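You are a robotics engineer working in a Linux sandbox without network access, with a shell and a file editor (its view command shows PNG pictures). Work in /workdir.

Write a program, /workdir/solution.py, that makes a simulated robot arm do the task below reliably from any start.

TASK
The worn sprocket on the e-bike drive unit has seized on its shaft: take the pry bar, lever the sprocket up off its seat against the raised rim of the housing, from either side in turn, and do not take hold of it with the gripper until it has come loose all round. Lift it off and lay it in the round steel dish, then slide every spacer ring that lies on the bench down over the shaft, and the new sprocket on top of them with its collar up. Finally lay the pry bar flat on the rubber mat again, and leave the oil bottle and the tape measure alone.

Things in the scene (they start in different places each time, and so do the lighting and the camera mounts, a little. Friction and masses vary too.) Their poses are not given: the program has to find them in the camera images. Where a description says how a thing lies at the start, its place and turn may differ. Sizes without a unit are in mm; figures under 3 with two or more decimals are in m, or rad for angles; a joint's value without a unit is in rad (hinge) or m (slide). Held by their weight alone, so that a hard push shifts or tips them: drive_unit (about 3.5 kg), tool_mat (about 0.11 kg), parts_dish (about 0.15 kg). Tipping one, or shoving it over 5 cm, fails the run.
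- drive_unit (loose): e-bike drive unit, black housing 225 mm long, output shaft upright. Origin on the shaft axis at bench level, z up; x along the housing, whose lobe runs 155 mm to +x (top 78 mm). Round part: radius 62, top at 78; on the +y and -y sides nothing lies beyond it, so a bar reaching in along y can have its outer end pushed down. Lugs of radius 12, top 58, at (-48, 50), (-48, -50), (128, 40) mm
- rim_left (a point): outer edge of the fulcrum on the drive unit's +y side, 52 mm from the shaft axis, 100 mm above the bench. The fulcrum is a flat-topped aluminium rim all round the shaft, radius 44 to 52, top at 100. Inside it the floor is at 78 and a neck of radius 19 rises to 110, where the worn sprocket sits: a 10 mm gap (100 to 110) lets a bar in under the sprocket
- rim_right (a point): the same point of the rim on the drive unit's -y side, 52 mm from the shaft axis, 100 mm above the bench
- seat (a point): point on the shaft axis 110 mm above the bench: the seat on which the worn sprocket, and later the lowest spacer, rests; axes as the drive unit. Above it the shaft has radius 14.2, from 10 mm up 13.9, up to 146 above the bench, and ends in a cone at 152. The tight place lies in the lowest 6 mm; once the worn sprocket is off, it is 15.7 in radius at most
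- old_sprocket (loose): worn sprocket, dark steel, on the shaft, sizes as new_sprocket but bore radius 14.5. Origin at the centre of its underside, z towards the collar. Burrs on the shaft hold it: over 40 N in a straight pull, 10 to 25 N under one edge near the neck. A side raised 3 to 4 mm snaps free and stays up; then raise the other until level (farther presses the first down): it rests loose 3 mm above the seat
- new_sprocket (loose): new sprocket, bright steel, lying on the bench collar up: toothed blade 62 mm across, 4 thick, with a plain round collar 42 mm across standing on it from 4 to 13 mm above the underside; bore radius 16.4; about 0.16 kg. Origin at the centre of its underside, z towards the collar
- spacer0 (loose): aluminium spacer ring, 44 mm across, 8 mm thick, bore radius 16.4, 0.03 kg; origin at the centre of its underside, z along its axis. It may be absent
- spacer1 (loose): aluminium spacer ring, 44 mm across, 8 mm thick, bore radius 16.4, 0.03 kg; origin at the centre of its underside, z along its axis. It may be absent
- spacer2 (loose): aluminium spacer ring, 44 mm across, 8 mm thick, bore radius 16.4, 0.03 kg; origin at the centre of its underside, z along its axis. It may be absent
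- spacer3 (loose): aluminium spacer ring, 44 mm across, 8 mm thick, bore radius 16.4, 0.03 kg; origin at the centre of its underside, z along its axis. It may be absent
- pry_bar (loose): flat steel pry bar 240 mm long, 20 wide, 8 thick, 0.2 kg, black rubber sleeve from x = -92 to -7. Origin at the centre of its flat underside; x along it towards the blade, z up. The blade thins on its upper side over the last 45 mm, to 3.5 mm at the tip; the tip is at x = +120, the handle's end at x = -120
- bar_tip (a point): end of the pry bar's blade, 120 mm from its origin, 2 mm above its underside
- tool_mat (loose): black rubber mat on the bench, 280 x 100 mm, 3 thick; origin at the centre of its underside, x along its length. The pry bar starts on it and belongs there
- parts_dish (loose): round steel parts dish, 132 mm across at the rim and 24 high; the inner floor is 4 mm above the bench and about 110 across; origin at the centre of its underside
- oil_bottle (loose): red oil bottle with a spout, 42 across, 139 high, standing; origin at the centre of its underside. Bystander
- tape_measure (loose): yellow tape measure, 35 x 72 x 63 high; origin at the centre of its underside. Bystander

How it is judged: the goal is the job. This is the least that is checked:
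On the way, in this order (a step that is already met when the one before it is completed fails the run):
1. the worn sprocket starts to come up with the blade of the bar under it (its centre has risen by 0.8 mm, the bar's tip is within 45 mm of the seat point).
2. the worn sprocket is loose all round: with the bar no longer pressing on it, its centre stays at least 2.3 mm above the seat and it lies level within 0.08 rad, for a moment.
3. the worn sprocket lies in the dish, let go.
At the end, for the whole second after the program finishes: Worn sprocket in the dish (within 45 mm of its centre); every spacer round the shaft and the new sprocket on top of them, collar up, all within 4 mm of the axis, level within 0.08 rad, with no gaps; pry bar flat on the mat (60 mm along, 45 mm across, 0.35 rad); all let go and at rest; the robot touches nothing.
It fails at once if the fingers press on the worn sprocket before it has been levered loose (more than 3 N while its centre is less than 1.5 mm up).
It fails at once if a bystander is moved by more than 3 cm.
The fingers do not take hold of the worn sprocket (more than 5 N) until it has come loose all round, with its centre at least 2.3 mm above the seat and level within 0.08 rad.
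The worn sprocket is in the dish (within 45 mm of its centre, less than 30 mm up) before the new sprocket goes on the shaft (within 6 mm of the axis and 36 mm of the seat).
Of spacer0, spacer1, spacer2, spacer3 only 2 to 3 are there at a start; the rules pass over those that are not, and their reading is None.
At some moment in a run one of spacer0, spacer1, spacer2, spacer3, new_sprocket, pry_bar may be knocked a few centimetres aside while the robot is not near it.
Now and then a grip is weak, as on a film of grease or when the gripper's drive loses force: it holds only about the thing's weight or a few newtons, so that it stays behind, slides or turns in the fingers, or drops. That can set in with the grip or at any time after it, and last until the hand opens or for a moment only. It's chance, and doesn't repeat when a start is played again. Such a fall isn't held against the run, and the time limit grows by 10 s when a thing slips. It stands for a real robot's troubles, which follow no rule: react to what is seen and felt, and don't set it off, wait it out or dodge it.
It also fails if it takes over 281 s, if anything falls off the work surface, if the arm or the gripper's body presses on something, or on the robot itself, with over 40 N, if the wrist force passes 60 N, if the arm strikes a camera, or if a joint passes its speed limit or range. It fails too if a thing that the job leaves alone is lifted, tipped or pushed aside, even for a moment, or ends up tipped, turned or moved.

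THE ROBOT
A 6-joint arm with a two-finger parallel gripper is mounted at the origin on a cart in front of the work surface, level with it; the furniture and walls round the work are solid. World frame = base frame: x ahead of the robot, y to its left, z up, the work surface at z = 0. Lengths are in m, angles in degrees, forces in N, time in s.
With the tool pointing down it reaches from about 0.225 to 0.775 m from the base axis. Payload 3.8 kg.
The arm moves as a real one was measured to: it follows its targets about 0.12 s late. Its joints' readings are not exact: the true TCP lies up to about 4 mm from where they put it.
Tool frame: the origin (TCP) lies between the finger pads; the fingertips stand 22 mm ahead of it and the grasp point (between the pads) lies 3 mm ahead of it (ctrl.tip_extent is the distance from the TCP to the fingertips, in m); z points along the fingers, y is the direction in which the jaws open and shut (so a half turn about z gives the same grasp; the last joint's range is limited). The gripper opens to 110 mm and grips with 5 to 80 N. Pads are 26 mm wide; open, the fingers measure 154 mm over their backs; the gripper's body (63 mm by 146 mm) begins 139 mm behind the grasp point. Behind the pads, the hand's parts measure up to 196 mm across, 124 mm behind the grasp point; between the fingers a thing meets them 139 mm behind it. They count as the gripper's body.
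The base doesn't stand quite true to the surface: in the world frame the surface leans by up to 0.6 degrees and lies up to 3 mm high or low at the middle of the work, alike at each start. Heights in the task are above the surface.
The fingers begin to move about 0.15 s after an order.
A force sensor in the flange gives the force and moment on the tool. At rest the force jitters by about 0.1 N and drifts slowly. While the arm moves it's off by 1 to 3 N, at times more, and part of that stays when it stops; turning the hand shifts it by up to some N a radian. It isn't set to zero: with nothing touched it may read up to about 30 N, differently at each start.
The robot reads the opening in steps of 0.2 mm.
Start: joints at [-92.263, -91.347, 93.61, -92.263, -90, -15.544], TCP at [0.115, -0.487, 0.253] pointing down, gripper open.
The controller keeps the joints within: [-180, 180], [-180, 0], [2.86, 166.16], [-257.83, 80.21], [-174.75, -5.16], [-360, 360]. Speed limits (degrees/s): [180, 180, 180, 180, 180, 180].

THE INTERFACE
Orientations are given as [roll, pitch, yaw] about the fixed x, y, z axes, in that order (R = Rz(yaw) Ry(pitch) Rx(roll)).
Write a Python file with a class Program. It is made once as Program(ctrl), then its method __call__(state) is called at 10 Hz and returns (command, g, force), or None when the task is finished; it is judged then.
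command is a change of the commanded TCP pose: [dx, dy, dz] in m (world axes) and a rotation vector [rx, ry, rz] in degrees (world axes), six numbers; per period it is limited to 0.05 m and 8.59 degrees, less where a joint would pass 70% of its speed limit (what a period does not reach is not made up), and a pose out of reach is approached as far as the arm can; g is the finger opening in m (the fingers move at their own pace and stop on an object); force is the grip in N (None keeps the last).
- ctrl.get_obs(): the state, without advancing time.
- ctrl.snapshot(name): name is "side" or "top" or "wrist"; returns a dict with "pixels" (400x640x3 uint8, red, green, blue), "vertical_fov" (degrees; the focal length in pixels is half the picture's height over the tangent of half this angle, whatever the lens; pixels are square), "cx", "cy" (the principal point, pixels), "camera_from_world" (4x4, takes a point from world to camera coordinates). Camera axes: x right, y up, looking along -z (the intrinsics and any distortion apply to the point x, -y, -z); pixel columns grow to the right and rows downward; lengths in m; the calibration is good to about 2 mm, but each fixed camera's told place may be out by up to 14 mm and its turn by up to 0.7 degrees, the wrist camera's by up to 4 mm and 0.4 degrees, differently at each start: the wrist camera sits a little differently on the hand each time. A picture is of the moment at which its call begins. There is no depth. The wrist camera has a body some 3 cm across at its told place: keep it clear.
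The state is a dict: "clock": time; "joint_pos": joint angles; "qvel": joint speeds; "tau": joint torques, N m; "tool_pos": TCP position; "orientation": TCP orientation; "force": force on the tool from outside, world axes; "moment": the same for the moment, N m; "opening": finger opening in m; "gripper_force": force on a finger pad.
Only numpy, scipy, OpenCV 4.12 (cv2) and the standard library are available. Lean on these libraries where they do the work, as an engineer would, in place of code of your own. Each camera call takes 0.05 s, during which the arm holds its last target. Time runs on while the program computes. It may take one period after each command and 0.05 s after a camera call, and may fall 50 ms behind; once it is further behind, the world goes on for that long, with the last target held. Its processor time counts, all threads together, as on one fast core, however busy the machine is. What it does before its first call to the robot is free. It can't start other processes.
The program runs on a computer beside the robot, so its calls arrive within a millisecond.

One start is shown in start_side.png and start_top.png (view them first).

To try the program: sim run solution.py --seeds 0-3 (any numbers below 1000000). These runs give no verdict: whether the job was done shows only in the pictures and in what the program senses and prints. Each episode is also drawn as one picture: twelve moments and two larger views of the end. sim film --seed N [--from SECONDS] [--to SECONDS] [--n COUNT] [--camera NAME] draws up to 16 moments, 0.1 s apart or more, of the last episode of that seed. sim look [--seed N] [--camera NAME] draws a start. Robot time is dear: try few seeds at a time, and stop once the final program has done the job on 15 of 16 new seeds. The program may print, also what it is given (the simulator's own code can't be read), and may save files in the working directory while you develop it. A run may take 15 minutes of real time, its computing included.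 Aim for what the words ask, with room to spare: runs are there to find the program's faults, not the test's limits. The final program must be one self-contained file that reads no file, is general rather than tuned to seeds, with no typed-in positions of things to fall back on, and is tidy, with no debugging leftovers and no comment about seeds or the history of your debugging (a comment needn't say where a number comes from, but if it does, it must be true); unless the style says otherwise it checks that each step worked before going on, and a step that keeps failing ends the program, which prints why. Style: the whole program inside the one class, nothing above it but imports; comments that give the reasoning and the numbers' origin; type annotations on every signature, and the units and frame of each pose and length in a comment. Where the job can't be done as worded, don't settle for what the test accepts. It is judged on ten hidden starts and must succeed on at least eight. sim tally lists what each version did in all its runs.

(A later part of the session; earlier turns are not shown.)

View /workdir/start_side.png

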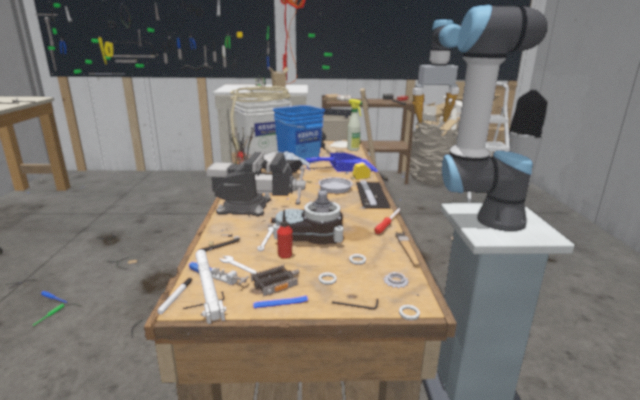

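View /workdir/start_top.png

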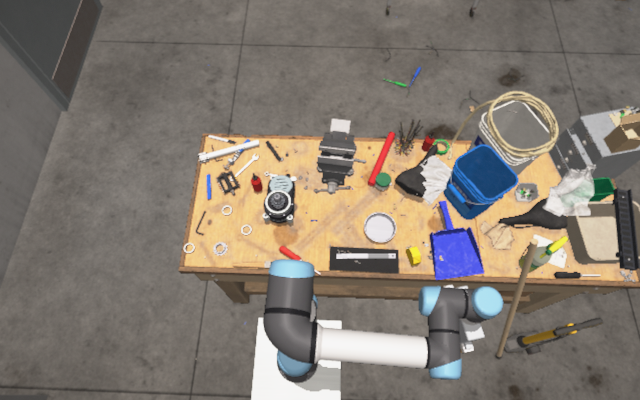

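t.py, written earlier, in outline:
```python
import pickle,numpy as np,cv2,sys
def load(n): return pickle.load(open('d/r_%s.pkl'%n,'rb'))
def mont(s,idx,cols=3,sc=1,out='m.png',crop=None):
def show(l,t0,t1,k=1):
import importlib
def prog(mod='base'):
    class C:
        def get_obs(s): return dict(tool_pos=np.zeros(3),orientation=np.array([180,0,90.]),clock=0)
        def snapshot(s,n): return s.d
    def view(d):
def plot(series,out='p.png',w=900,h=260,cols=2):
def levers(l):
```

```bash
cd /workdir; cat > solution.py <<'E'
from collections.abc import Callable, Generator, Iterable
from typing import Any

import cv2
import numpy as np
from scipy.optimize import least_squares, minimize
from scipy.spatial.transform import Rotation


class Program:
    """Lever the worn sprocket off the drive unit and fit the spacers and the new sprocket.

    Units and frames, wherever a comment does not say otherwise: points are [x, y, z] in m in the
    world (base) frame, lengths are in m, angles in degrees, forces in N. A yaw is a heading about
    world z. The hand's pose is (TCP point, yaw of tool x, pitch about tool y), fingers down at
    pitch 0. The wrist camera sits on the tool's -x side; the bar is held with its blade on that
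    side, so a positive pitch raises the blade.

    The job is one generator that yields a command every 0.1 s. The cameras say where things are;
    heights that matter are then found by touch, as the arm's readings are up to 4 mm out.
    """

    Steps = Generator[tuple, None, Any]  # yields commands, may return a result
    View = dict[str, Any]                # a picture's layers and its camera model

    # Sizes from the task description (m); heights are above the bench.
    RIM_INNER, RIM_OUTER, RIM_TOP = 0.044, 0.052, 0.100
    NECK, SEAT, SHAFT_TOP = 0.019, 0.110, 0.152
    BORE, SPACER_THICK, BLADE_THICK = 0.0164, 0.008, 0.004
    BAR_HALF, BAR_THICK, MAT_THICK = 0.120, 0.008, 0.003
    FINGER = 0.022  # TCP to fingertips

    TRAVEL = 0.192    # TCP above the bench: what is carried clears the shaft by 13 mm or more
    REACH = 0.755     # TCP from the base axis, 20 mm inside the arm's limit
    EYE_BACK = 0.076  # wrist camera behind the TCP along tool x, from its told pose
    # Lever angles. In trials the first side let go at 20 to 25 degrees and the second by 17; going
    # on did no harm up to 29, where the handle meets the bench. The first stroke is made on the
    # unit's -y side: (hand yaw relative to the unit, angle).
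    STROKES = ((270.0, 24.5), (90.0, 21.0))
    DOWN = np.array([0.0, 0.0, -1.0])

    class Setback(Exception):
        """A step did not work and may be tried again."""

    class GiveUp(Exception):
        """The job cannot be finished."""

    def __init__(self, ctrl: Any) -> None:
        self.ctrl = ctrl
        self.state = ctrl.get_obs()
        # The commanded pose and the gripper's orders.
        self.pos = np.array(self.state["tool_pos"], float)
        self.rot = Rotation.from_euler("xyz", self.state["orientation"], degrees=True)
        self.yaw, self.pitch = float(self.state["orientation"][2]), 0.0
        self.opening, self.grip = 0.11, 40.0
        self.held: float | None = None  # opening at which a thing was gripped, while it is watched
        self.force_bias = self.rot.inv().apply(self.state["force"])  # tool frame: it turns with the hand
        self.eye_fix = np.zeros(6)  # wrist camera error: shift (m) and turn (rad), camera frame
        # The scene, filled in by survey().
        self.axis = np.zeros(3)  # centre of the rim's top as the wrist camera sees it
        self.unit_yaw = 0.0
        self.bench = 0.0         # bench height at the unit in the arm's readings, refined by touch
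        self.mat, self.mat_yaw = np.zeros(3), 0.0
        self.dish = np.zeros(3)
        self.bottle = np.zeros(3)
        self.rings: list[tuple[str, np.ndarray]] = []  # (kind, centre) of those seen on the bench
        # The bar: where it was last, and how it sits in the hand.
        self.bar = np.zeros(3)
        self.bar_home_yaw: float | None = None  # heading of the blade at the start
        self.tip_ahead = self.bar_below = 0.0   # TCP to the tip (tool -x) and underside (tool z)
        self.hole = np.zeros(2)                 # pixel of the handle's hole in the wrist picture
        # Progress.
        self.strokes = list(self.STROKES)
        self.worn_on_shaft = True
        self.worn = np.zeros(3)  # where the worn sprocket was last
        self.stacked = 0         # spacers on the shaft
        self.misses = 0          # grasps in a row that found no room for the fingers
        self.steps = self.job()

    def __call__(self, state: dict[str, Any]) -> tuple | None:
        self.state = state
        return next(self.steps, None)

    # ------------------------------------------------------------------ the job

    def job(self) -> Steps:
        """All the steps in order. The one hand must be free for the rings, so the bar goes back to
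        its mat straight after the levering; last of all it is checked, and laid again if need be."""
        try:
            yield from self.attempt("survey", self.survey, 2)
            yield from self.attempt("loosening", self.loosen, 3)
            yield from self.attempt("worn sprocket", self.remove_worn, 5)
            while (yield from self.attempt("stacking", self.stack_next, 5)) == "spacer":
                pass
            yield from self.attempt("pry bar", self.stow_bar, 4)
            print(f"Done: {self.stacked} spacers and the new sprocket are on the shaft.")
        except self.GiveUp as reason:
            print(f"Stopped: {reason}")
        yield from self.wait(3)

    def attempt(self, name: str, task: Callable[[], Steps], tries: int) -> Steps:
        """Run a task until it works; after a setback, start again from above with an empty hand."""
        for _ in range(tries):
            try:
                return (yield from task())
            except self.Setback as reason:
                print(f"{self.state['clock']:.0f} s, {name}: {reason}")
                yield from self.release()
        raise self.GiveUp(f"{name} failed {tries} times")

    def survey(self) -> Steps:
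        """Find the fixed things: roughly with the top camera, then closely with the wrist camera."""
        top = self.shoot("top")
        # The search covers all of the surface ahead that the arm can reach.
        middle, half = np.array([0.55, 0.0, 0.0]), (0.35, 0.65)
        rim, rim_score = self.peak(*self.match_round(
            top, middle - self.RIM_TOP * self.DOWN, half, 0.002, (self.RIM_INNER, self.RIM_OUTER, 0.056)))
        self.dish, dish_score = self.find_dish(top, middle, half)
        mat_score, self.mat, self.mat_yaw = self.find_mat(top, middle, 0.5, np.arange(0, 180, 5), 0.006)
        if min(rim_score, dish_score, mat_score) < 0.45:
            raise self.Setback("the top camera does not show the drive unit, the dish and the mat")

        # Seen from opposite sides and two heights, the rim calibrates the wrist camera's mounting.
        views = []
        for yaw, height in ((90, 0.32), (90, self.TRAVEL), (180, self.TRAVEL), (270, self.TRAVEL), (270, 0.32)):
            views.append((yield from self.look(rim, yaw, height)))
        self.calibrate(views, rim)
        self.bench = self.axis[2] - self.RIM_TOP
        self.unit_yaw = self.find_lobe(views)

        # The top camera's error is nearly the same all over the bench.
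        shift = self.axis - rim
        top["told"][:3, 3] -= top["told"][:3, :3] @ shift
        self.bottle = self.find_bottle(views + [top])
        view = yield from self.look(self.dish + shift, 270, 0.28)
        self.dish, dish_score = self.find_dish(view, self.dish + shift, (0.11, 0.11))
        self.bar = self.mat = self.mat + shift
        if dish_score < 0.5:
            raise self.Setback("the wrist camera does not show the dish")

    def loosen(self) -> Steps:
        """Lever from both sides, put the bar away and see whether the sprocket is loose all round."""
        yield from self.attempt("levering", self.lever_sides, 5)
        yield from self.attempt("pry bar", self.stow_bar, 4)
        rise, tilt = yield from self.gauge_sprocket((0.0, 0.003))
        # A loose sprocket read 2.6 mm and 0.01 rad in trials; with one side still fast, 0.07 rad or more.
        if rise < 0.002 or tilt > 0.05:
            self.strokes = list(self.STROKES)
            raise self.Setback(f"not loose yet ({rise * 1000:.1f} mm up, tilt {tilt:.3f} rad)")

    # ------------------------------------------------------------------ the bar

    def lever_sides(self) -> Steps:
        """Take the bar and make the strokes that are still to do."""
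        yield from self.pick_bar(*(yield from self.locate_bar()))
        try:
            while self.strokes:
                side, angle = self.strokes[0]
                yield from self.lever(self.clear_yaw(self.unit_yaw + side), angle)
                self.strokes.pop(0)
        except self.Setback:
            self.held = None
            if self.state["opening"] > 0.004:  # still in the fingers: take it to where it can be regripped
                yield from self.lay_bar()
            raise

    def clear_yaw(self, yaw: float) -> float:
        """The hand yaw nearest to the given one at which bar and fingers pass the oil bottle."""
        for turn in sorted(range(-30, 31, 3), key=abs):
            offset = self.bottle - self.axis
            along, across = offset @ self.heading(yaw + turn), offset @ self.heading(yaw + turn + 90)
            # Fingers 32 mm to each side, bottle 21 mm in radius, 7 mm to spare.
            if not 0 < along < 0.32 or abs(across) > 0.06:
                return yaw + turn
        raise self.GiveUp("the oil bottle stands in the way of the bar")

    def lever(self, yaw: float, angle: float) -> Steps:
        """One stroke, with the hand out from the shaft at the given yaw."""
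        out = self.heading(yaw)
        hover = self.axis + (self.tip_ahead + 0.040) * out  # tip 9 mm outside the teeth, blade over the rim
        yield from self.travel(hover, yaw)
        self.check_bar()
        pivot = self.axis + self.RIM_OUTER * out
        try:
            yield from self.move(self.at(hover, self.bench + self.RIM_TOP + self.bar_below + 0.008))
            level = yield from self.touch_rim()
            # In through the 10 mm gap, 2 mm above the rim, until the tip feels the neck.
            neck = self.at(self.axis + (self.tip_ahead + self.NECK) * out, level + 0.002)
            yield from self.move(self.at(hover, neck[2]), settle=0)
            yield from self.move(neck + 0.005 * out, speed=0.03)
            touch = yield from self.probe(-out, 0.010, 0.005, 2.0)
            if touch is None or (touch - neck) @ out > 0.004:
                raise self.Setback("the blade did not reach the neck")
            pivot[2] = level - self.bar_below
            yield from self.move(self.at(touch + 0.0015 * out, level), settle=0)
            zero = yield from self.feel()
            yield from self.swing(pivot, 10.0, 1.2)  # the tip is not yet at the sprocket
            while self.pitch < angle and (self.wrench() - zero)[2] < 14:  # levering takes under 7 N
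                yield from self.swing(pivot, min(self.pitch + 0.5, angle), 0.5)
            yield from self.wait(3)
        except self.Setback:
            self.held = None
            if self.state["opening"] > 0.004:
                yield from self.withdraw(pivot)
            raise
        yield from self.withdraw(pivot)
        self.check_bar()

    def touch_rim(self) -> Steps:
        """Lower the blade onto the rim; return the TCP height at which it touches.

        The bar gives in the pads (0.5 N per mm, measured), too softly for the flange sensor. The
        elbow's torque shows it well: it climbs 0.2 N m per mm, against a jitter of 0.01."""
        torques = []
        for _ in range(36):
            yield from self.step(self.pos + 0.0005 * self.DOWN)
            torques.append(self.state["tau"][2])
            if len(torques) > 4 and torques[-1] - torques[-4] > 0.16:
                if len(torques) == 5:
                    raise self.Setback("the blade hangs low")
                return self.state["tool_pos"][2] + (torques[-1] - torques[-4]) / 0.2 * 0.001
        raise self.Setback("the blade did not meet the rim")

    def swing(self, pivot: np.ndarray, pitch: float, rate: float) -> Steps:
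        """Turn the hand about a point to the given pitch, at most `rate` degrees a period."""
        count = max(int(np.ceil(abs(pitch - self.pitch) / rate)), 1)
        for now in np.linspace(self.pitch, pitch, count + 1)[1:]:
            turn = Rotation.from_rotvec(self.heading(self.yaw + 90) * (now - self.pitch), degrees=True)
            yield from self.step(pivot + turn.apply(self.pos - pivot), pitch=now)

    def withdraw(self, pivot: np.ndarray) -> Steps:
        """Level the bar about the rim's edge and draw its tip out from under the sprocket."""
        yield from self.swing(pivot, 0.0, 2.0)
        yield from self.move(self.pos + 0.024 * self.heading(self.yaw) - 0.003 * self.DOWN, settle=0)
        yield from self.rise(settle=2)

    def locate_bar(self) -> Steps:
        """Find the bar near where it was last, lying or leaning. Returns the centre of its top face
        and the yaw and pitch of the way to its tip."""
        self.opening = 0.11
        view = yield from self.look(self.bar, self.yaw, 0.33)
        if self.bar_home_yaw is None:
            _, self.mat, self.mat_yaw = self.find_mat(view, self.mat, 0.05, self.mat_yaw + np.arange(-6, 7), 0.002)
        _, centre, yaw, _ = max(
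            (self.match_bar([view], self.at(self.bar, self.axis[2] - depth), 0.16, yaw, 0.0, 0.004)
             for depth in (0.09, 0.05) for yaw in range(0, 180, 4)), key=lambda match: match[0])

        # Two views from either side of it give its height and slope.
        hand_yaw = min((yaw, yaw + 180, yaw + 360), key=lambda option: abs(option - self.yaw))
        views = []
        for aside in (0.05, -0.05):
            views.append((yield from self.look(centre + aside * self.heading(hand_yaw + 90), hand_yaw, 0.26)))
        floor = self.axis[2] - self.RIM_TOP + self.BAR_THICK
        score, centre, yaw, pitch = max(
            (self.match_bar(views, self.at(centre, floor + clear + self.BAR_HALF * abs(np.sin(np.radians(pitch)))),
                            0.03, yaw + turn, pitch, 0.003)
             for pitch in range(-28, 29, 7) for clear in np.arange(0.0, 0.111 - abs(pitch) * 0.0035, 0.015)
             for turn in (-6, -3, 0, 3, 6)), key=lambda match: match[0])
        if score < 0.55:
            raise self.Setback("the bar is not to be seen")
        centre, yaw, pitch = self.fit_bar(views, centre, yaw, pitch)
        self.bar = centre
        if self.bar_home_yaw is None:
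            self.bar_home_yaw = (self.mat_yaw + 180 * round((yaw - self.mat_yaw) / 180) + 180) % 360 - 180
        return centre, yaw, pitch

    def pick_bar(self, centre: np.ndarray, yaw: float, pitch: float) -> Steps:
        """Grip the bar by its sleeve, near its centre of mass, and lift it."""
        pitch = pitch if abs(pitch) > 2.5 else 0.0
        yaw = yaw % 360 + 180 - (360 if yaw % 360 > 225 else 0)  # of the hand; well inside the last joint's range
        forward, _, down = self.hand(yaw, pitch).as_matrix().T * [[-1], [1], [1]]
        back = 0.022 + 0.028 * (self.misses % 2)  # another place if something lay under the fingers
        self.tip_ahead = self.BAR_HALF + back
        # TCP with the fingertips level with the underside; the camera's heights are corrected by touch.
        flush = centre - back * forward + (self.BAR_THICK - self.FINGER) * down
        flush[2] += self.bench - (self.axis[2] - self.RIM_TOP)
        self.opening = 0.04
        yield from self.travel(flush - 0.05 * down, yaw)
        yield from self.move(flush - 0.05 * down, pitch=pitch, settle=0)
        yield from self.move(flush - 0.011 * down, pitch=pitch)
        touch = yield from self.probe(down, 0.018, 0.009, 3.0)
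        if touch is None:  # nothing under it here, so the fingers reach past it
            self.bar_below = self.FINGER - 0.007
        elif (flush - touch) @ down > 0.0065:
            self.misses += 1
            raise self.Setback("no room for the fingers beside the bar")
        else:
            yield from self.move(touch - 0.0005 * down, pitch=pitch, settle=0)
            self.bar_below = self.FINGER + 0.0003
        yield from self.close(0.020, 60.0)
        self.hole = self.find_hole(self.project(view := self.shoot(), centre - 0.107 * forward), view)
        tip = centre + self.BAR_HALF * forward - self.axis
        if np.hypot(*tip[:2]) < 0.036 and tip[2] < 0.02:  # it was dropped with its blade in the gap
            yield from self.withdraw(self.at(self.axis + self.RIM_OUTER * self.heading(yaw), self.bench + self.RIM_TOP))
        else:
            yield from self.move(self.pos - 0.015 * self.DOWN, pitch=pitch, settle=2)
            self.check_bar()

    def check_bar(self) -> None:
        """A greasy grip keeps its force, but the hole in the handle then moves in the picture
        (about a pixel per mm)."""
        if np.linalg.norm(self.find_hole(self.hole, self.shoot()) - self.hole) > 4:
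            raise self.Setback("the bar has moved in the fingers")

    def lay_bar(self) -> Steps:
        """Lay the bar in the hand along the middle of the mat, as it pointed at the start."""
        yaw = self.bar_home_yaw + 180
        spot = self.mat + (self.tip_ahead - self.BAR_HALF) * self.heading(yaw)
        yield from self.travel(spot, yaw)
        # Slowly over the last 12 mm; a bar that hangs askew is pressed flat on the way.
        yield from self.move(self.at(spot, self.bench + self.MAT_THICK + self.FINGER + 0.012), speed=0.15)
        self.held = None
        touch = yield from self.probe(self.DOWN, 0.022, 0.009, 5.0)
        if touch is None:
            raise self.Setback("the bar did not meet the mat")
        yield from self.release()

    def stow_bar(self) -> Steps:
        """Get the bar onto the mat: lay it down if it is in the hand, else look and put it right."""
        if self.held is None:
            centre, yaw, pitch = yield from self.locate_bar()
            offset = centre - self.mat
            # About half of what the task allows along, across and in turn.
            if (abs(offset @ self.heading(self.mat_yaw)) < 0.025 and abs(offset @ self.heading(self.mat_yaw + 90)) < 0.022
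                    and abs((yaw - self.bar_home_yaw + 180) % 360 - 180) < 10 and abs(pitch) < 4):
                return
            yield from self.pick_bar(centre, yaw, pitch)
            yield from self.lay_bar()
            yield from self.stow_check()
        else:
            yield from self.lay_bar()

    def stow_check(self) -> Steps:
        """See that the bar lies where it was just laid."""
        view = yield from self.look(self.mat, self.yaw, 0.26)
        top = self.at(self.mat, self.axis[2] - self.RIM_TOP + self.MAT_THICK + self.BAR_THICK)
        if max(self.match_bar([view], top, 0.022, self.mat_yaw + turn, 0.0, 0.002)[0] for turn in range(-8, 9, 2)) < 0.6:
            raise self.Setback("the bar is not lying on the mat")

    # ------------------------------------------------------------------ the sprockets and spacers

    def gauge_sprocket(self, guesses: Iterable[float]) -> Steps:
        """Height above the seat (m) and tilt (rad) of the sprocket on the shaft, from two slanting
        views along the housing, in which the teeth on both sides stand out against its black floor."""
        self.opening = 0.11
        views = []
        for along in (-0.135, 0.135):
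            views.append((yield from self.look(
                self.axis + along * self.heading(self.unit_yaw), self.unit_yaw + 270, self.TRAVEL)))
        return self.fit_teeth(views, guesses)

    def remove_worn(self) -> Steps:
        """Take the loose worn sprocket, from the shaft or from where it fell, to the dish."""
        if self.worn_on_shaft:
            yield from self.pull_worn()
        else:
            if (yield from self.worn_in_dish()):
                return
            fallen = [centre for kind, centre in (yield from self.search(self.worn)) if kind == "worn"]
            if not fallen:
                self.worn_on_shaft = True  # it may have dropped back
                raise self.Setback("the worn sprocket is not on the bench")
            yield from self.pick_round("worn", fallen[0])
        yield from self.travel(self.dish, 180)
        yield from self.move(self.at(self.dish, self.bench + self.FINGER + 0.026))
        self.held = None
        yield from self.probe(self.DOWN, 0.026, 0.011, 4.0)
        yield from self.release()
        if not (yield from self.worn_in_dish()):
            raise self.Setback("the worn sprocket is not in the dish")

    def pull_worn(self) -> Steps:
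        """Grip the worn sprocket by its collar and draw it up off the shaft."""
        self.opening = 0.11
        yield from self.travel(self.axis, 180, settle=4)
        self.axis = self.rim_centre(self.shoot())  # the levering may have shifted the unit
        # The fingertips come down on the rim, clear of the teeth: that gives the seat's true height.
        self.opening = 0.092
        yield from self.move(self.at(self.axis, self.bench + self.RIM_TOP + self.FINGER + 0.007))
        touch = yield from self.probe(self.DOWN, 0.014, 0.007, 3.0)
        if touch is None:
            raise self.Setback("the fingers did not meet the rim")
        self.bench = touch[2] - self.FINGER - self.RIM_TOP
        # It rests 3 mm up, so its collar begins at 7 mm above the seat.
        yield from self.move(self.at(self.axis, self.bench + self.SEAT + 0.008 + self.FINGER))
        zero = yield from self.feel()
        yield from self.close(0.042, 40.0)
        for rate in [0.0] * 4 + [0.0008] * 10 + [0.002] * 20:  # m a period: 48 mm in all
            yield from self.step(self.pos + self.give(zero) - rate * self.DOWN)
            if (self.wrench() - zero)[2] < -20:
                raise self.Setback("the worn sprocket sticks on the shaft")
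        self.worn_on_shaft = False

    def worn_in_dish(self) -> Steps:
        """Whether a dark ring is seen on the dish's bright floor."""
        self.opening = 0.11
        view = yield from self.look(self.dish, self.yaw, self.TRAVEL)
        score, points = self.match_round(view, self.at(self.dish, self.axis[2] - 0.09), (0.07, 0.07), 0.002,
                                         (0.0145, 0.029, 0.038))
        return self.peak(-score, points)[1] > 0.5

    def search(self, around: np.ndarray) -> Steps:
        """List the rings and sprockets on the bench, from two high views either side of a point."""
        self.opening = 0.11
        views = []
        for ahead in sorted((0.12, -0.07), key=lambda x: abs(around[0] + x - self.EYE_BACK - self.pos[0])):
            views.append((yield from self.look(around + [ahead, 0, 0], 180, 0.33)))
        return self.find_rings(views, around, (0.3, 0.42), 0.002)

    def stack_next(self) -> Steps:
        """Put one more spacer on the shaft or, if none is left, the new sprocket. Returns which."""
        rings, self.rings = self.rings, []  # after a setback, the bench is searched afresh
        if not any(kind == "spacer" for kind, _ in rings):
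            # Seen from out at its +y side, nothing near the housing is hidden on that side.
            rings = yield from self.search(self.axis + 0.12 * self.heading(self.unit_yaw + 90))
        spacers = sorted((ring for ring in rings if ring[0] == "spacer"),
                         key=lambda ring: -np.linalg.norm(ring[1] - self.axis))
        choice = spacers or [ring for ring in rings if ring[0] == "sprocket" and self.stacked >= 2]
        if not choice:
            raise self.Setback(f"nothing seen that can go on {self.stacked} spacers")
        kind, centre = choice[0]
        below = yield from self.pick_round(kind, centre)
        yield from self.thread(kind, below)
        if kind == "spacer":
            self.stacked += 1
            self.rings = [ring for ring in rings if ring is not choice[0]]
        return kind

    def pick_round(self, kind: str, centre: np.ndarray) -> Steps:
        """Pick a spacer up by its outside or a sprocket by its collar. Returns how far its underside
        is below the TCP."""
        self.opening = 0.11
        view = yield from self.look(centre, self.grasp_yaw(centre, None), self.TRAVEL)
        near = self.find_rings([view], centre, (0.11, 0.11), 0.001)
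        same = [point for other, point in near if other == kind]
        if not same:
            raise self.Setback(f"the {kind} is no longer there")
        found = min(same, key=lambda point: np.linalg.norm(point - centre))
        if np.linalg.norm(found - centre) > 0.012:  # it was knocked: measure from straight above again
            view = yield from self.look(found, self.yaw, self.TRAVEL)
        radii = (self.BORE, 0.022, 0.026) if kind == "spacer" else (self.BORE, 0.029, 0.034)
        centre, _ = self.peak(*self.match_round(view, found, (radii[2] + 0.004,) * 2, 0.0002, radii))

        # Beside a spacer the fingertips land on the bench, beside a collar on the sprocket's blade.
        width, ledge = (0.044, 0.0) if kind == "spacer" else (0.042, self.BLADE_THICK)
        self.opening = width + (0.014 if kind == "spacer" else 0.008)
        yield from self.travel(centre, self.grasp_yaw(centre, view))
        level = self.bench + ledge + self.FINGER
        yield from self.move(self.at(centre, level + 0.014))
        touch = yield from self.probe(self.DOWN, 0.021, 0.009, 3.0)
        if touch is None or touch[2] > level + 0.0065:
            self.misses += 1
            raise self.Setback(f"the fingers found no room beside the {kind}")
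        yield from self.move(self.at(centre, touch[2] + 0.0008), settle=0)
        yield from self.close(width, 40.0)
        yield from self.move(self.pos - 0.012 * self.DOWN, settle=1)
        return self.FINGER + ledge + 0.0006

    def grasp_yaw(self, centre: np.ndarray, view: View | None) -> float:
        """The hand yaw with most room round a ring: for fingers and body from the unit and the
        bottle and, if a view is given, bare wood under the fingertips."""
        ahead, left = self.heading(self.unit_yaw), self.heading(self.unit_yaw + 90)
        # Discs (x, y, radius) in the unit's frame that cover the housing and its lugs.
        discs = [(0, 0, 0.062), (0.05, 0, 0.056), (0.095, 0, 0.06),
                 (-0.048, 0.05, 0.012), (-0.048, -0.05, 0.012), (0.128, 0.04, 0.012)]
        low = [(self.axis + x * ahead + y * left, radius) for x, y, radius in discs] + [(self.bottle, 0.026)]
        high = [(self.axis, 0.015), (self.bottle, 0.010)]  # these reach up to the gripper's body

        def merit(yaw: float) -> float:
            """Room in m, up to 20 mm, less small charges for clutter and for turning."""
            frame = np.array([self.heading(yaw), self.heading(yaw + 90)])
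            room = min(np.linalg.norm(np.maximum(np.abs(frame @ (point - centre)) - box, 0)) - radius
                       for things, box in ((low, (0.015, 0.048)), (high, (0.032, 0.078))) for point, radius in things)
            clutter = 0.0
            if view is not None:
                tips = np.stack(np.meshgrid(np.linspace(-0.015, 0.015, 9), np.outer((-1, 1), (0.033, 0.037, 0.041))), -1)
                clutter = np.mean(self.sample(view, centre + tips @ frame, "wood") < 0.1)
            return min(room, 0.02) - 0.03 * clutter - 2e-5 * abs(yaw - 180)

        ranked = sorted(np.arange(90.0, 270.0, 7.5), key=merit, reverse=True)
        return float(ranked[4 * (self.misses % 3)])

    def thread(self, kind: str, below: float) -> Steps:
        """Slide the ring in the hand, its underside `below` the TCP, down the shaft onto the stack."""
        pick_up = self.pos.copy(), self.yaw
        goal = self.bench + self.SEAT + self.stacked * self.SPACER_THICK + below
        try:
            yield from self.travel(self.axis, 180)
            yield from self.move(self.at(self.axis, self.bench + self.SHAFT_TOP + below + 0.002))
            height = yield from self.slide_down(goal)
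        except self.Setback as reason:
            # Let go over the shaft, it may have slid home by itself.
            if np.linalg.norm((self.pos - self.axis)[:2]) > 0.03:
                raise
            print(f"{self.state['clock']:.0f} s, {kind} over the shaft: {reason}")
            yield from self.release()
            yield from self.press_stack(kind)
            return
        if height > goal + 0.0015 and height - below > self.bench + self.SHAFT_TOP - 0.008:
            # It sits askew in the fingers: back to the bench for a new grip.
            yield from self.travel(*pick_up)
            yield from self.move(pick_up[0])
            yield from self.probe(self.DOWN, 0.014, 0.009, 4.0)
            raise self.Setback(f"the {kind} does not go over the shaft")
        yield from self.release()
        if abs(height - goal) > 0.0015:
            yield from self.press_stack(kind)

    def slide_down(self, goal: float) -> Steps:
        """Lower what is held along the shaft to the TCP height `goal`, giving way sideways. Where it
        catches early (on the shaft's end or the burrs) feel round in a spiral. Returns the height reached."""
        zero = yield from self.feel()
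        middle, tries = None, 0
        while self.pos[2] > goal - 0.003:
            push = (self.wrench() - zero)[2]
            height = self.state["tool_pos"][2]
            if push < 3.5:
                rate = 0.0013 if self.pos[2] > goal + 0.006 else 0.0006
                yield from self.step(self.pos + self.give(zero) + rate * self.DOWN)
            elif height < goal + 0.0012 or tries == 12:
                break
            else:
                middle = self.pos.copy() if middle is None else middle
                tries += 1
                aside = 0.0007 * np.sqrt(tries) * self.heading(137.5 * tries)  # evenly spread, out to 2.4 mm
                yield from self.step(self.at(self.pos, height + 0.001))
                yield from self.move(self.at(middle + aside, height + 0.001), settle=2)
        height = self.state["tool_pos"][2]
        yield from self.step(self.at(self.pos, height + 0.0003))
        return height

    def press_stack(self, kind: str) -> Steps:
        """Press on the top of the stack with the fingertips; a setback unless the ring is on and home."""
        self.opening = 0.035  # 3.6 mm clear of the shaft, over the ring's top face
        top = self.bench + self.SEAT + self.stacked * self.SPACER_THICK + self.FINGER
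        goal = top + (self.SPACER_THICK if kind == "spacer" else 0.013)
        yield from self.travel(self.axis, 180)
        yield from self.move(self.at(self.axis, self.bench + self.SHAFT_TOP + self.FINGER + 0.008))
        touch = yield from self.probe(self.DOWN, self.pos[2] - top + 0.003, 0.011, 6.0)
        if touch is None or touch[2] < goal - 0.004:
            raise self.Setback(f"the {kind} is not on the shaft")
        if touch[2] > goal + 0.0015:
            # It hangs: take it by its outside where it is and work it down.
            self.opening = 0.056
            yield from self.move(self.at(self.axis, touch[2] + 0.001), settle=4)
            yield from self.move(self.at(self.axis, touch[2] - 0.006), speed=0.01)
            yield from self.close(0.043, 40.0)
            if (yield from self.slide_down(goal - 0.006)) > goal - 0.006 + 0.002:
                raise self.GiveUp(f"the {kind} is stuck part of the way down the shaft")
        yield from self.release()

    # ------------------------------------------------------------------ moving and feeling

    @staticmethod
    def hand(yaw: float, pitch: float) -> Rotation:
        """The tool's orientation in the world."""
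        return Rotation.from_euler("xyz", [180, pitch, yaw], degrees=True)

    @staticmethod
    def heading(yaw: float) -> np.ndarray:
        """The level unit vector at a yaw."""
        return np.array([np.cos(np.radians(yaw)), np.sin(np.radians(yaw)), 0.0])

    @staticmethod
    def at(point: np.ndarray, z: float) -> np.ndarray:
        """The point above or below another at height z."""
        return np.array([point[0], point[1], z])

    def step(self, pos: np.ndarray, yaw: float | None = None, pitch: float | None = None) -> Steps:
        """Command a pose for one period, then see that the grip still holds."""
        self.yaw = self.yaw if yaw is None else yaw
        self.pitch = self.pitch if pitch is None else pitch
        rot = self.hand(self.yaw, self.pitch)
        command = np.r_[pos - self.pos, (rot * self.rot.inv()).as_rotvec(degrees=True)]
        self.pos, self.rot = np.array(pos, float), rot
        yield command, self.opening, self.grip
        if self.opening == 0 and self.state["opening"] > 0.004:  # note where the thing would fall
            if self.grip > 50:
                self.bar = self.pos - (self.tip_ahead - self.BAR_HALF) * self.heading(self.yaw)
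            else:
                self.worn = self.pos
        if self.held is not None:
            if abs(self.state["opening"] - self.held) > 0.004:
                self.held = None
                raise self.Setback("it slipped in the fingers")
            if self.state["gripper_force"] < 0.5 * self.grip:
                self.held = None
                raise self.Setback("the grip has gone weak")

    def wait(self, periods: int) -> Steps:
        """Hold the pose."""
        for _ in range(periods):
            yield from self.step(self.pos)

    def move(self, pos: np.ndarray, yaw: float | None = None, pitch: float = 0.0,
             speed: float = 0.25, settle: int = 3) -> Steps:
        """Go straight to a pose at a mean speed (m/s), easing in and out; then wait out the arm's lag."""
        pos = np.array(pos, float)
        pos[:2] *= min(1.0, self.REACH / np.hypot(*pos[:2]))
        start = np.r_[self.pos, self.yaw, self.pitch]
        way = np.r_[pos, self.yaw if yaw is None else yaw, pitch] - start
        length = np.linalg.norm(way[:3])
        # 52 degrees/s peaks at 8.2 a period, under the limit; the root keeps acceleration near 1.2 m/s^2.
        seconds = max(length / speed, np.linalg.norm(way[3:]) / 52, np.sqrt(length / 0.25))
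        for phase in np.linspace(0, np.pi, int(np.ceil(10 * seconds)) + 2)[1:]:
            now = start + way * (1 - np.cos(phase)) / 2
            yield from self.step(now[:3], now[3], now[4])
        yield from self.wait(settle)

    def rise(self, settle: int = 0) -> Steps:
        """Go straight up to the travelling height, if below it."""
        if self.pos[2] < self.bench + self.TRAVEL - 0.005:
            yield from self.move(self.at(self.pos, self.bench + self.TRAVEL), pitch=self.pitch, settle=settle)

    def travel(self, point: np.ndarray, yaw: float, height: float = TRAVEL, settle: int = 1) -> Steps:
        """Go over everything on the bench to `height` above the bench over a point."""
        yield from self.rise()
        yield from self.move(self.at(point, self.bench + height), yaw, settle=settle)

    def look(self, point: np.ndarray, yaw: float, height: float) -> Steps:
        """A wrist picture with the camera straight above a point and the TCP `height` above the bench."""
        yield from self.travel(point + self.EYE_BACK * self.heading(yaw), yaw, height, settle=3)
        return self.shoot()

    def wrench(self) -> np.ndarray:
        """Force (N) and moment about the flange (N m), world axes, with the sensor's offset."""
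        return np.r_[self.state["force"], self.state["moment"]]

    def feel(self) -> Steps:
        """The mean wrench at rest, as the zero for the next contact."""
        total = np.zeros(6)
        for _ in range(3):
            yield from self.wait(1)
            total += self.wrench()
        return total / 3

    def give(self, zero: np.ndarray) -> np.ndarray:
        """A level step (m) that yields to a sideways push on the fingers. The moment, 0.33 m above
        them, shows that push with less noise than the force. The arm's measured stiffness is about
        7 N/mm, so 0.04 mm/N takes off a quarter each period, which is stable with its lag."""
        moment = (self.wrench() - zero)[3:]
        push = np.array([-moment[1], moment[0], 0.0]) / 0.33
        return np.clip((push - np.clip(push, -0.3, 0.3)) * 4e-5, -0.0004, 0.0004)

    def probe(self, way: np.ndarray, reach: float, speed: float, limit: float) -> Steps:
        """Advance along a unit vector at `speed` (m/s) until pushed back with `limit` N. Returns the
        TCP there, or None if nothing is met within `reach`."""
        zero = yield from self.feel()
        for _ in range(int(reach / speed * 10) + 1):
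            yield from self.step(self.pos + way * speed / 10)
            if -(self.wrench() - zero)[:3] @ way > limit:
                touch = np.array(self.state["tool_pos"])
                yield from self.step(self.pos + way * ((touch - self.pos) @ way))  # undo the lag's overshoot
                return touch
        return None

    def close(self, width: float, force: float) -> Steps:
        """Grip a thing of the given width, and watch the grip from now on. The pads give about 3 mm."""
        self.opening, self.grip = 0.0, force
        for _ in range(12):
            yield from self.wait(1)
            if self.state["gripper_force"] > 0.9 * force:
                break
        yield from self.wait(2)
        if not -0.007 < self.state["opening"] - width < 0.002:
            raise self.Setback(f"gripped {self.state['opening'] * 1000:.0f} mm, not {width * 1000:.0f}")
        self.held = self.state["opening"]
        self.misses = 0

    def release(self) -> Steps:
        """Open a little, so as not to sweep anything aside, and go up."""
        self.held = None
        if self.opening == 0:
            self.opening = self.state["opening"] + 0.016
            yield from self.wait(5)
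        yield from self.rise()

    # ------------------------------------------------------------------ seeing

    def shoot(self, name: str = "wrist") -> View:
        """Take a picture and work out its layers: "metal" (bright and colourless), "wood" and "red"
        (colour ratios, which shadows leave alone) and "shade" (log brightness)."""
        snap = self.ctrl.snapshot(name)
        rgb = snap["pixels"].astype(np.float32)
        red, green, blue = cv2.split(rgb)
        bright = (red + green + blue) / 3
        colour = cv2.max(cv2.max(red, green), blue) - cv2.min(cv2.min(red, green), blue)
        focal = rgb.shape[0] / 2 / np.tan(np.radians(snap["vertical_fov"]) / 2)
        return {"name": name, "told": np.array(snap["camera_from_world"], float),
                "lens": np.array([[focal, 0, -snap["cx"]], [0, -focal, -snap["cy"]], [0, 0, -1]]),
                "metal": np.maximum(bright - 1.5 * colour, 0), "shade": np.log(bright + 5),
                "wood": np.clip((red - blue) / (red + blue + 10), 0, 0.25),
                "red": np.clip(((red - green) / (red + green + 10) - 0.22) / 0.12, 0, 1)}

    def camera(self, view: View, fix: np.ndarray | None = None) -> np.ndarray:
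        """The 3 x 4 matrix from world points to pixels, corrected for the wrist camera's mounting."""
        error = np.eye(4)
        if view["name"] == "wrist":
            fix = self.eye_fix if fix is None else fix
            error[:3, :3], error[:3, 3] = cv2.Rodrigues(fix[3:])[0], fix[:3]
        return view["lens"] @ (error @ view["told"])[:3]

    def project(self, view: View, points: np.ndarray) -> np.ndarray:
        """Pixels (column, row) of world points."""
        matrix = self.camera(view)
        image = points @ matrix[:, :3].T + matrix[:, 3]
        return image[..., :2] / image[..., 2:]

    def unproject(self, view: View, pixels: np.ndarray, z: float, fix: np.ndarray | None = None) -> np.ndarray:
        """World (x, y) of pixels, on the level plane at height z."""
        matrix = self.camera(view, fix) @ np.array([[1, 0, 0], [0, 1, 0], [0, 0, z], [0, 0, 1]])
        return cv2.perspectiveTransform(pixels[:, None], np.linalg.inv(matrix))[:, 0]

    def sample(self, view: View, points: np.ndarray, layer: str) -> np.ndarray:
        """A layer's values at a 2-D array of world points."""
        return cv2.remap(view[layer], self.project(view, points).astype(np.float32), None, cv2.INTER_LINEAR)

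    def correlate(self, views: list[View], layer: str, centre: np.ndarray, axes: np.ndarray,
                  half: tuple[float, float], cell: float, pattern: np.ndarray) -> tuple[np.ndarray, np.ndarray]:
        """Redraw views on the plane through `centre` spanned by the two unit vectors `axes`, `half`
        to each side in squares of size `cell`, and slide a pattern over them. Returns the mean
        correlation and the 3 x 3 matrix that takes its (row, column, 1) to world points."""
        count = np.round(np.array(half) / cell).astype(int)
        grid = np.c_[axes.T * cell, centre - count * cell @ axes]
        size = tuple(int(n) for n in 2 * count[::-1] + 1)
        score = 0
        for view in views:
            warp = self.camera(view) @ np.r_[grid[:, [1, 0, 2]], [[0, 0, 1]]]
            image = cv2.warpPerspective(view[layer], warp, size, flags=cv2.INTER_LINEAR | cv2.WARP_INVERSE_MAP)
            image[::2, ::2] += 0.02 * pattern.dtype.type(view[layer][::40, ::40].max())  # blank areas score 0
            score = score + cv2.matchTemplate(image, pattern, cv2.TM_CCOEFF_NORMED) / len(views)
        grid[:, 2] += grid[:, :2] @ (np.array(pattern.shape) // 2)
        return score, grid

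    @staticmethod
    def peak(score: np.ndarray, grid: np.ndarray) -> tuple[np.ndarray, float]:
        """The world point of the highest correlation, and its value."""
        row, column = np.unravel_index(np.argmax(score), score.shape)
        return grid @ [row, column, 1], float(score[row, column])

    @staticmethod
    def rectangle(half: tuple[float, float], margin: float, cell: float) -> np.ndarray:
        """The pattern of a rectangle with a margin round it."""
        sides = [np.clip((h - np.abs(np.arange(-(n := round((h + margin) / cell)), n + 1)) * cell) / cell + 0.5, 0, 1)
                 for h in half]
        return np.outer(*sides).astype(np.float32)

    def match_round(self, view: View, centre: np.ndarray, half: tuple[float, float], cell: float,
                    radii: tuple[float, float, float]) -> tuple[np.ndarray, np.ndarray]:
        """Correlate with a level metal ring; `radii` are its inner, its outer and the pattern's."""
        count = int(radii[2] / cell)
        radius = np.hypot(*np.mgrid[-count:count + 1, -count:count + 1]) * cell
        pattern = np.clip(np.minimum(radius - radii[0], radii[1] - radius) / cell + 0.5, 0, 1).astype(np.float32)
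        return self.correlate([view], "metal", centre, np.eye(3)[:2], half, cell, pattern)

    def match_bar(self, views: list[View], centre: np.ndarray, slack: float, yaw: float, pitch: float,
                  cell: float) -> tuple[float, np.ndarray, float, float]:
        """The best place for the bar at one yaw and pitch within `slack` of a point: (score, centre, yaw, pitch)."""
        axes = self.hand(yaw, -pitch).as_matrix().T[:2]
        point, score = self.peak(*self.correlate(
            views, "metal", centre, axes, (self.BAR_HALF + 0.012 + slack, 0.022 + slack), cell,
            self.rectangle((self.BAR_HALF, 0.01), 0.012, cell)))
        return score, point, yaw, pitch

    def find_mat(self, view: View, centre: np.ndarray, slack: float, yaws: Iterable[float],
                 cell: float) -> tuple[float, np.ndarray, float]:
        """The mat, as a gap of its size in the wood: (score, centre, yaw)."""
        matches = []
        for yaw in yaws:
            point, score = self.peak(*self.correlate(
                [view], "wood", centre, np.array([self.heading(yaw), self.heading(yaw + 90)]),
                (0.156 + slack, 0.066 + slack), cell, -self.rectangle((0.14, 0.05), 0.016, cell)))
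            matches.append((score, point, float(yaw)))
        return max(matches, key=lambda match: match[0])

    def find_dish(self, view: View, centre: np.ndarray, half: tuple[float, float]) -> tuple[np.ndarray, float]:
        """The dish, as a metal disc at half its height: (centre, score)."""
        return self.peak(*self.match_round(view, self.at(centre, self.bench + 0.012), half, 0.003, (-1.0, 0.065, 0.078)))

    def find_lobe(self, views: list[View]) -> float:
        """The unit's yaw, from the grey cover on its lobe: in the pictures a disc of 47 mm radius,
        87 mm from the shaft and 24 mm below the rim."""
        yaws = np.arange(-180.0, 180.0)
        x, y = np.mgrid[0.064:0.135:0.003, -0.048:0.048:0.003]
        spots = np.exp(1j * np.radians(yaws))[:, None] * (x + 1j * y)[np.hypot(x - 0.087, y) < 0.047]
        points = self.axis + np.stack([spots.real, spots.imag, np.full(spots.shape, -0.024)], -1)
        return float(yaws[np.argmax(sum(np.minimum(self.sample(view, points, "metal"), 130).mean(1) for view in views))])

    def find_bottle(self, views: list[View]) -> np.ndarray:
        """The oil bottle: the upright column near the unit that is most red in all views. Red tools
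        that lie flat do not line up over its height."""
        cell = 0.004
        x, y = np.mgrid[-0.3:0.3:cell, -0.4:0.4:cell]
        redness = sum(self.sample(view, self.axis + np.stack([x, y, np.full(x.shape, z - self.RIM_TOP)], -1), "red")
                      for view in views for z in (0.03, 0.05, 0.07, 0.09))
        index = np.unravel_index(np.argmax(cv2.GaussianBlur(redness, (0, 0), 0.012 / cell)), x.shape)
        return self.axis + [x[index], y[index], -self.RIM_TOP]

    def find_rings(self, views: list[View], centre: np.ndarray, half: tuple[float, float],
                   cell: float) -> list[tuple[str, np.ndarray]]:
        """Spacers, the new "sprocket" and the "worn" one on the bench: (kind, centre), best first."""
        centre = self.at(centre, self.axis[2] - self.RIM_TOP + 0.005)
        turn = np.array([self.heading(yaw) for yaw in range(0, 360, 15)])
        candidates = []
        for view in views:
            for kind, radii in (("spacer", (self.BORE, 0.022, 0.029)), ("sprocket", (self.BORE, 0.029, 0.036))):
                score, grid = self.match_round(view, centre, half, cell, radii)
                for row, column in np.argwhere((score > 0.5) & (score == cv2.dilate(score, np.ones((9, 9))))):
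                    point = grid @ [row, column, 1]
                    # Through the bore the bench shows (or the mat), which tells it from the stack.
                    rings = point + np.array([0.008, 0.019])[:, None, None] * turn
                    (hole, _), (_, body) = np.median(self.sample(view, rings, "metal"), 1)[None].repeat(2, 0)
                    if np.linalg.norm((point - self.axis)[:2]) > 0.075 and hole < 0.65 * body:
                        candidates.append((score[row, column], kind, point))
        found = []
        for _, kind, point in sorted(candidates, key=lambda candidate: -candidate[0]):
            if all(np.linalg.norm(point - other) > 0.03 for _, other in found):
                found.append((kind, point))
        return found

    def rim_pixels(self, view: View, centre: np.ndarray) -> np.ndarray:
        """Pixels on the middle line of the rim's top, where both its edges are seen 8 mm apart."""
        centre, _ = self.peak(*self.match_round(view, centre, (0.1, 0.1), 0.001, (self.RIM_INNER, self.RIM_OUTER, 0.056)))
        rays = np.array([self.heading(yaw) for yaw in range(0, 360, 4)])
        radii = np.arange(self.RIM_INNER - 0.003, self.RIM_OUTER + 0.003, 0.0001)
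        profile = self.sample(view, centre + rays[:, None] * radii[:, None], "metal")
        slope = np.gradient(cv2.GaussianBlur(profile, (31, 1), 5), axis=1)
        inner, outer = radii[slope.argmax(1)], radii[slope.argmin(1)]
        good = np.abs(outer - inner - (self.RIM_OUTER - self.RIM_INNER)) < 0.0012
        if good.sum() < 20:
            raise self.Setback("the rim is not clearly seen")
        return self.project(view, centre + rays * (inner + outer)[:, None] / 2)[good]

    def calibrate(self, views: list[View], guess: np.ndarray) -> None:
        """Fit the rim's centre and the wrist camera's mounting error to all views at once."""
        lines = [self.rim_pixels(view, guess) for view in views]

        def misfit(x: np.ndarray) -> np.ndarray:
            """Misses in half mm, and the mounting error in halves of its stated bounds."""
            misses = [np.linalg.norm(self.unproject(view, line, x[2], x[3:]) - x[:2], axis=1) - 0.048
                      for view, line in zip(views, lines)]
            return np.r_[np.concatenate(misses) / 0.0005, x[3:6] / 0.002, x[6:] / 0.0035]

        start = np.r_[self.unproject(views[0], lines[0], guess[2]).mean(0), guess[2], np.zeros(6)]
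        fit = least_squares(misfit, start, loss="soft_l1", x_scale=0.001)
        self.axis, self.eye_fix = fit.x[:3], fit.x[3:]

    def rim_centre(self, view: View) -> np.ndarray:
        """The rim's centre in one view, at its known height."""
        line = self.unproject(view, self.rim_pixels(view, self.axis), self.axis[2])
        fit = least_squares(lambda x: (np.linalg.norm(line - x, axis=1) - 0.048) / 0.0003, self.axis[:2],
                            loss="soft_l1", x_scale=0.001)
        return np.r_[fit.x, self.axis[2]]

    def contrast(self, view: View, points: np.ndarray, outward: np.ndarray, layer: str) -> np.ndarray:
        """How much brighter it is just inside an outline than just outside, from -1 to 1."""
        inside, outside = self.sample(view, np.stack([points - outward, points + outward]), layer)
        return np.tanh((inside - outside) / (0.5 if layer == "shade" else 120))

    def fit_bar(self, views: list[View], centre: np.ndarray, yaw: float,
                pitch: float) -> tuple[np.ndarray, float, float]:
        """Refine the bar's pose on its outline, and tell its ends apart by the darker sleeve."""
        along, across = np.linspace(-0.115, 0.115, 47), np.linspace(-0.008, 0.008, 9)
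        # Rows of (x, y, outward x, outward y) in the bar's frame.
        edge = np.array([(x, side * 0.01, 0, side) for x in along for side in (-1, 1)]
                        + [(end * self.BAR_HALF, y, end, 0) for y in across for end in (-1, 1)])

        def pose(x: np.ndarray) -> tuple[np.ndarray, np.ndarray]:
            """Centre and x, y axes for a shift in mm and turns in half degrees (1 mm at the ends)."""
            return centre + x[:3] / 1000, self.hand(yaw + x[3] / 2, -pitch - x[4] / 2).as_matrix().T[:2]

        def cost(x: np.ndarray, gap: float) -> float:
            middle, axes = pose(x)
            return -100 * np.mean([self.contrast(view, middle + edge[:, :2] @ axes, gap * edge[:, 2:] @ axes, "metal")
                                   for view in views])

        x = np.zeros(5)
        for gap in (0.004, 0.002, 0.001):
            x = minimize(cost, x, (gap,), method="BFGS", options={"eps": 0.1, "maxiter": 30}).x
        middle, axes = pose(x)
        # Steps down into the sleeve at x = -92 and -7 mm, against the same with the ends swapped.
        steps = np.array([(x, y, way, 0) for x, way in ((-0.092, 1), (-0.007, -1)) for y in across / 2])
        sleeve = [sum(self.contrast(view, middle + sign * steps[:, :2] @ axes, sign * 0.003 * steps[:, 2:] @ axes,
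                                    "shade").mean() for view in views) for sign in (1, -1)]
        yaw, pitch = yaw + x[3] / 2, pitch + x[4] / 2
        return (middle, yaw, pitch) if sleeve[0] > sleeve[1] else (middle, yaw + 180, -pitch)

    def find_hole(self, near: np.ndarray, view: View) -> np.ndarray:
        """The pixel of the dark hole in the bar's handle (9 pixels across), near a given pixel."""
        dark = cv2.morphologyEx(view["shade"], cv2.MORPH_BLACKHAT, cv2.getStructuringElement(cv2.MORPH_ELLIPSE, (13, 13)))
        corner = np.maximum(np.round(near).astype(int) - (4, 12), 0)
        window = cv2.GaussianBlur(dark, (0, 0), 2.5)[corner[1]:corner[1] + 25, corner[0]:corner[0] + 9]
        return corner + cv2.minMaxLoc(window)[3]

    def fit_teeth(self, views: list[View], guesses: Iterable[float]) -> tuple[float, float]:
        """Fit the toothed outline of a sprocket on the shaft, starting from guessed heights above the
        seat. Returns its height (m) and tilt (rad)."""
        # One of 14 teeth as measured in the pictures, as complex numbers in the sprocket's frame.
        corners = np.array([0.0265, 0.0312, 0.0312, 0.0265, 0.0265]) * np.exp(
            1j * np.radians([-6.7, -1.5, 1.5, 6.7, 360 / 14 - 6.7]))
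        tooth = np.array([(a + (b - a) * (k + 0.5) / count, -1j * (b - a) / abs(b - a))
                          for a, b, count in zip(corners, corners[1:], (4, 1, 4, 4)) for k in range(count)])
        edge, normal = np.concatenate([tooth * np.exp(2j * np.pi * k / 14) for k in range(14)]).T
        rims = [self.rim_centre(view) for view in views]  # each view's own, which cancels the arm's error

        def outline(x: np.ndarray) -> tuple[np.ndarray, np.ndarray]:
            """Points from the rim's centre, and normals, for a shift in mm and turns in mm at the teeth."""
            axes = (Rotation.from_rotvec([x[3] / 30, x[4] / 30, 0]) * Rotation.from_rotvec([0, 0, x[5] / 30])).as_matrix().T
            origin = x[:3] / 1000 + [0, 0, self.SEAT - self.RIM_TOP] + self.BLADE_THICK * axes[2]
            return origin + np.c_[edge.real, edge.imag] @ axes[:2], np.c_[normal.real, normal.imag] @ axes[:2]

        def usable(x: np.ndarray) -> list[np.ndarray]:
            """For each view, the points not hidden by the shaft that have the floor (22 mm down) behind them."""
            points, masks = outline(x)[0], []
            for view, rim in zip(views, rims):
                ray = points - (np.linalg.inv(view["told"])[:3, 3] - rim)
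                floor, *shaft = (np.linalg.norm((points + ray * (z - points[:, 2:]) / ray[:, 2:])[:, :2], axis=1)
                                 for z in (-0.022, 0.03, 0.04, 0.05))
                masks.append((floor > 0.0205) & (floor < 0.043) & (np.min(shaft, 0) > 0.018))
            return masks

        def cost(x: np.ndarray, masks: list[np.ndarray], gap: float) -> float:
            points, normals = outline(x)
            seen = [self.contrast(view, rim + points[mask], gap * normals[mask], "shade").mean()
                    for view, rim, mask in zip(views, rims, masks)]
            return 0.01 * (x[0] ** 2 + x[1] ** 2) - np.mean(seen)  # the shaft keeps it near the axis

        starts = [np.array([0, 0, 1000 * z, 0, 0, turn]) for z in guesses for turn in np.arange(0, 13.4)]
        x = min(starts, key=lambda start: cost(start, usable(start), 0.001))
        for gap in (0.001, 0.0006):
            x = minimize(cost, x, (usable(x), gap), method="BFGS", options={"eps": 0.1, "maxiter": 25}).x
        return x[2] / 1000, np.hypot(x[3], x[4]) / 30
E
cat > off1.py <<'E'
from t import *
import time
p,view=prog('solution')
l,s=load('b'); fix=s[-1]['fix']
def V(d):
    v=view(d); p.eye_fix=fix; return v
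mid,half=np.array([.55,0,0]),(.35,.65)
for i in list(range(1,7))+list(range(9,21)):
    d=dict(s[0]); d['pixels']=cv2.imread(f'pics/look_{i}.png')[...,::-1]; top=V(d); t=time.time()
    print(i,p.peak(*p.match_round(top,mid+[0,0,.1],half,.002,(.044,.052,.056))),p.find_dish(top,mid,half),p.find_mat(top,mid,.5,np.arange(0,180,5),.006),'%.2f'%(time.time()-t))
vs=[V(d) for d in s[1:6]]; p.eye_fix=np.zeros(6); p.calibrate(vs,np.array([.512,.168,.1])); print(p.axis,p.eye_fix*1000,p.find_lobe(vs),p.find_bottle(vs))
for v in vs: print(p.find_rings([v],p.axis,(.3,.42),.002))
for j in (0,3,4,5,11): print(p.fit_teeth([V(s[10+3*j]),V(s[11+3*j])],(0,.003)))
for d in s[8:45:2]: print(p.find_hole(np.array([324,332]),V(d)),end=' ')
v=V(s[6]); t=time.time()
m=max((p.match_bar([v],np.array([.44,-.24,z]),.16,y,0,.004) for z in (.008,.048) for y in range(0,180,4)),key=lambda m:m[0]); print(m,time.time()-t)
t=time.time();print(p.fit_bar([v,V(s[7])],*m[1:]),time.time()-t)
E
python3 off1.py
```

```text
Traceback (most recent call last):
  File "/workdir/off1.py", line 3, in <module>
    p,view=prog('solution')
           ~~~~^^^^^^^^^^^^
  File "/workdir/t.py", line 25, in prog
    c=C(); p=P(c)
             ~^^^
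  File "/workdir/solution.py", line 57, in __init__
    self.force_bias = self.rot.inv().apply(self.state["force"])  # tool frame: it turns with the hand
                                           ~~~~~~~~~~^^^^^^^^^
KeyError: 'force'
```

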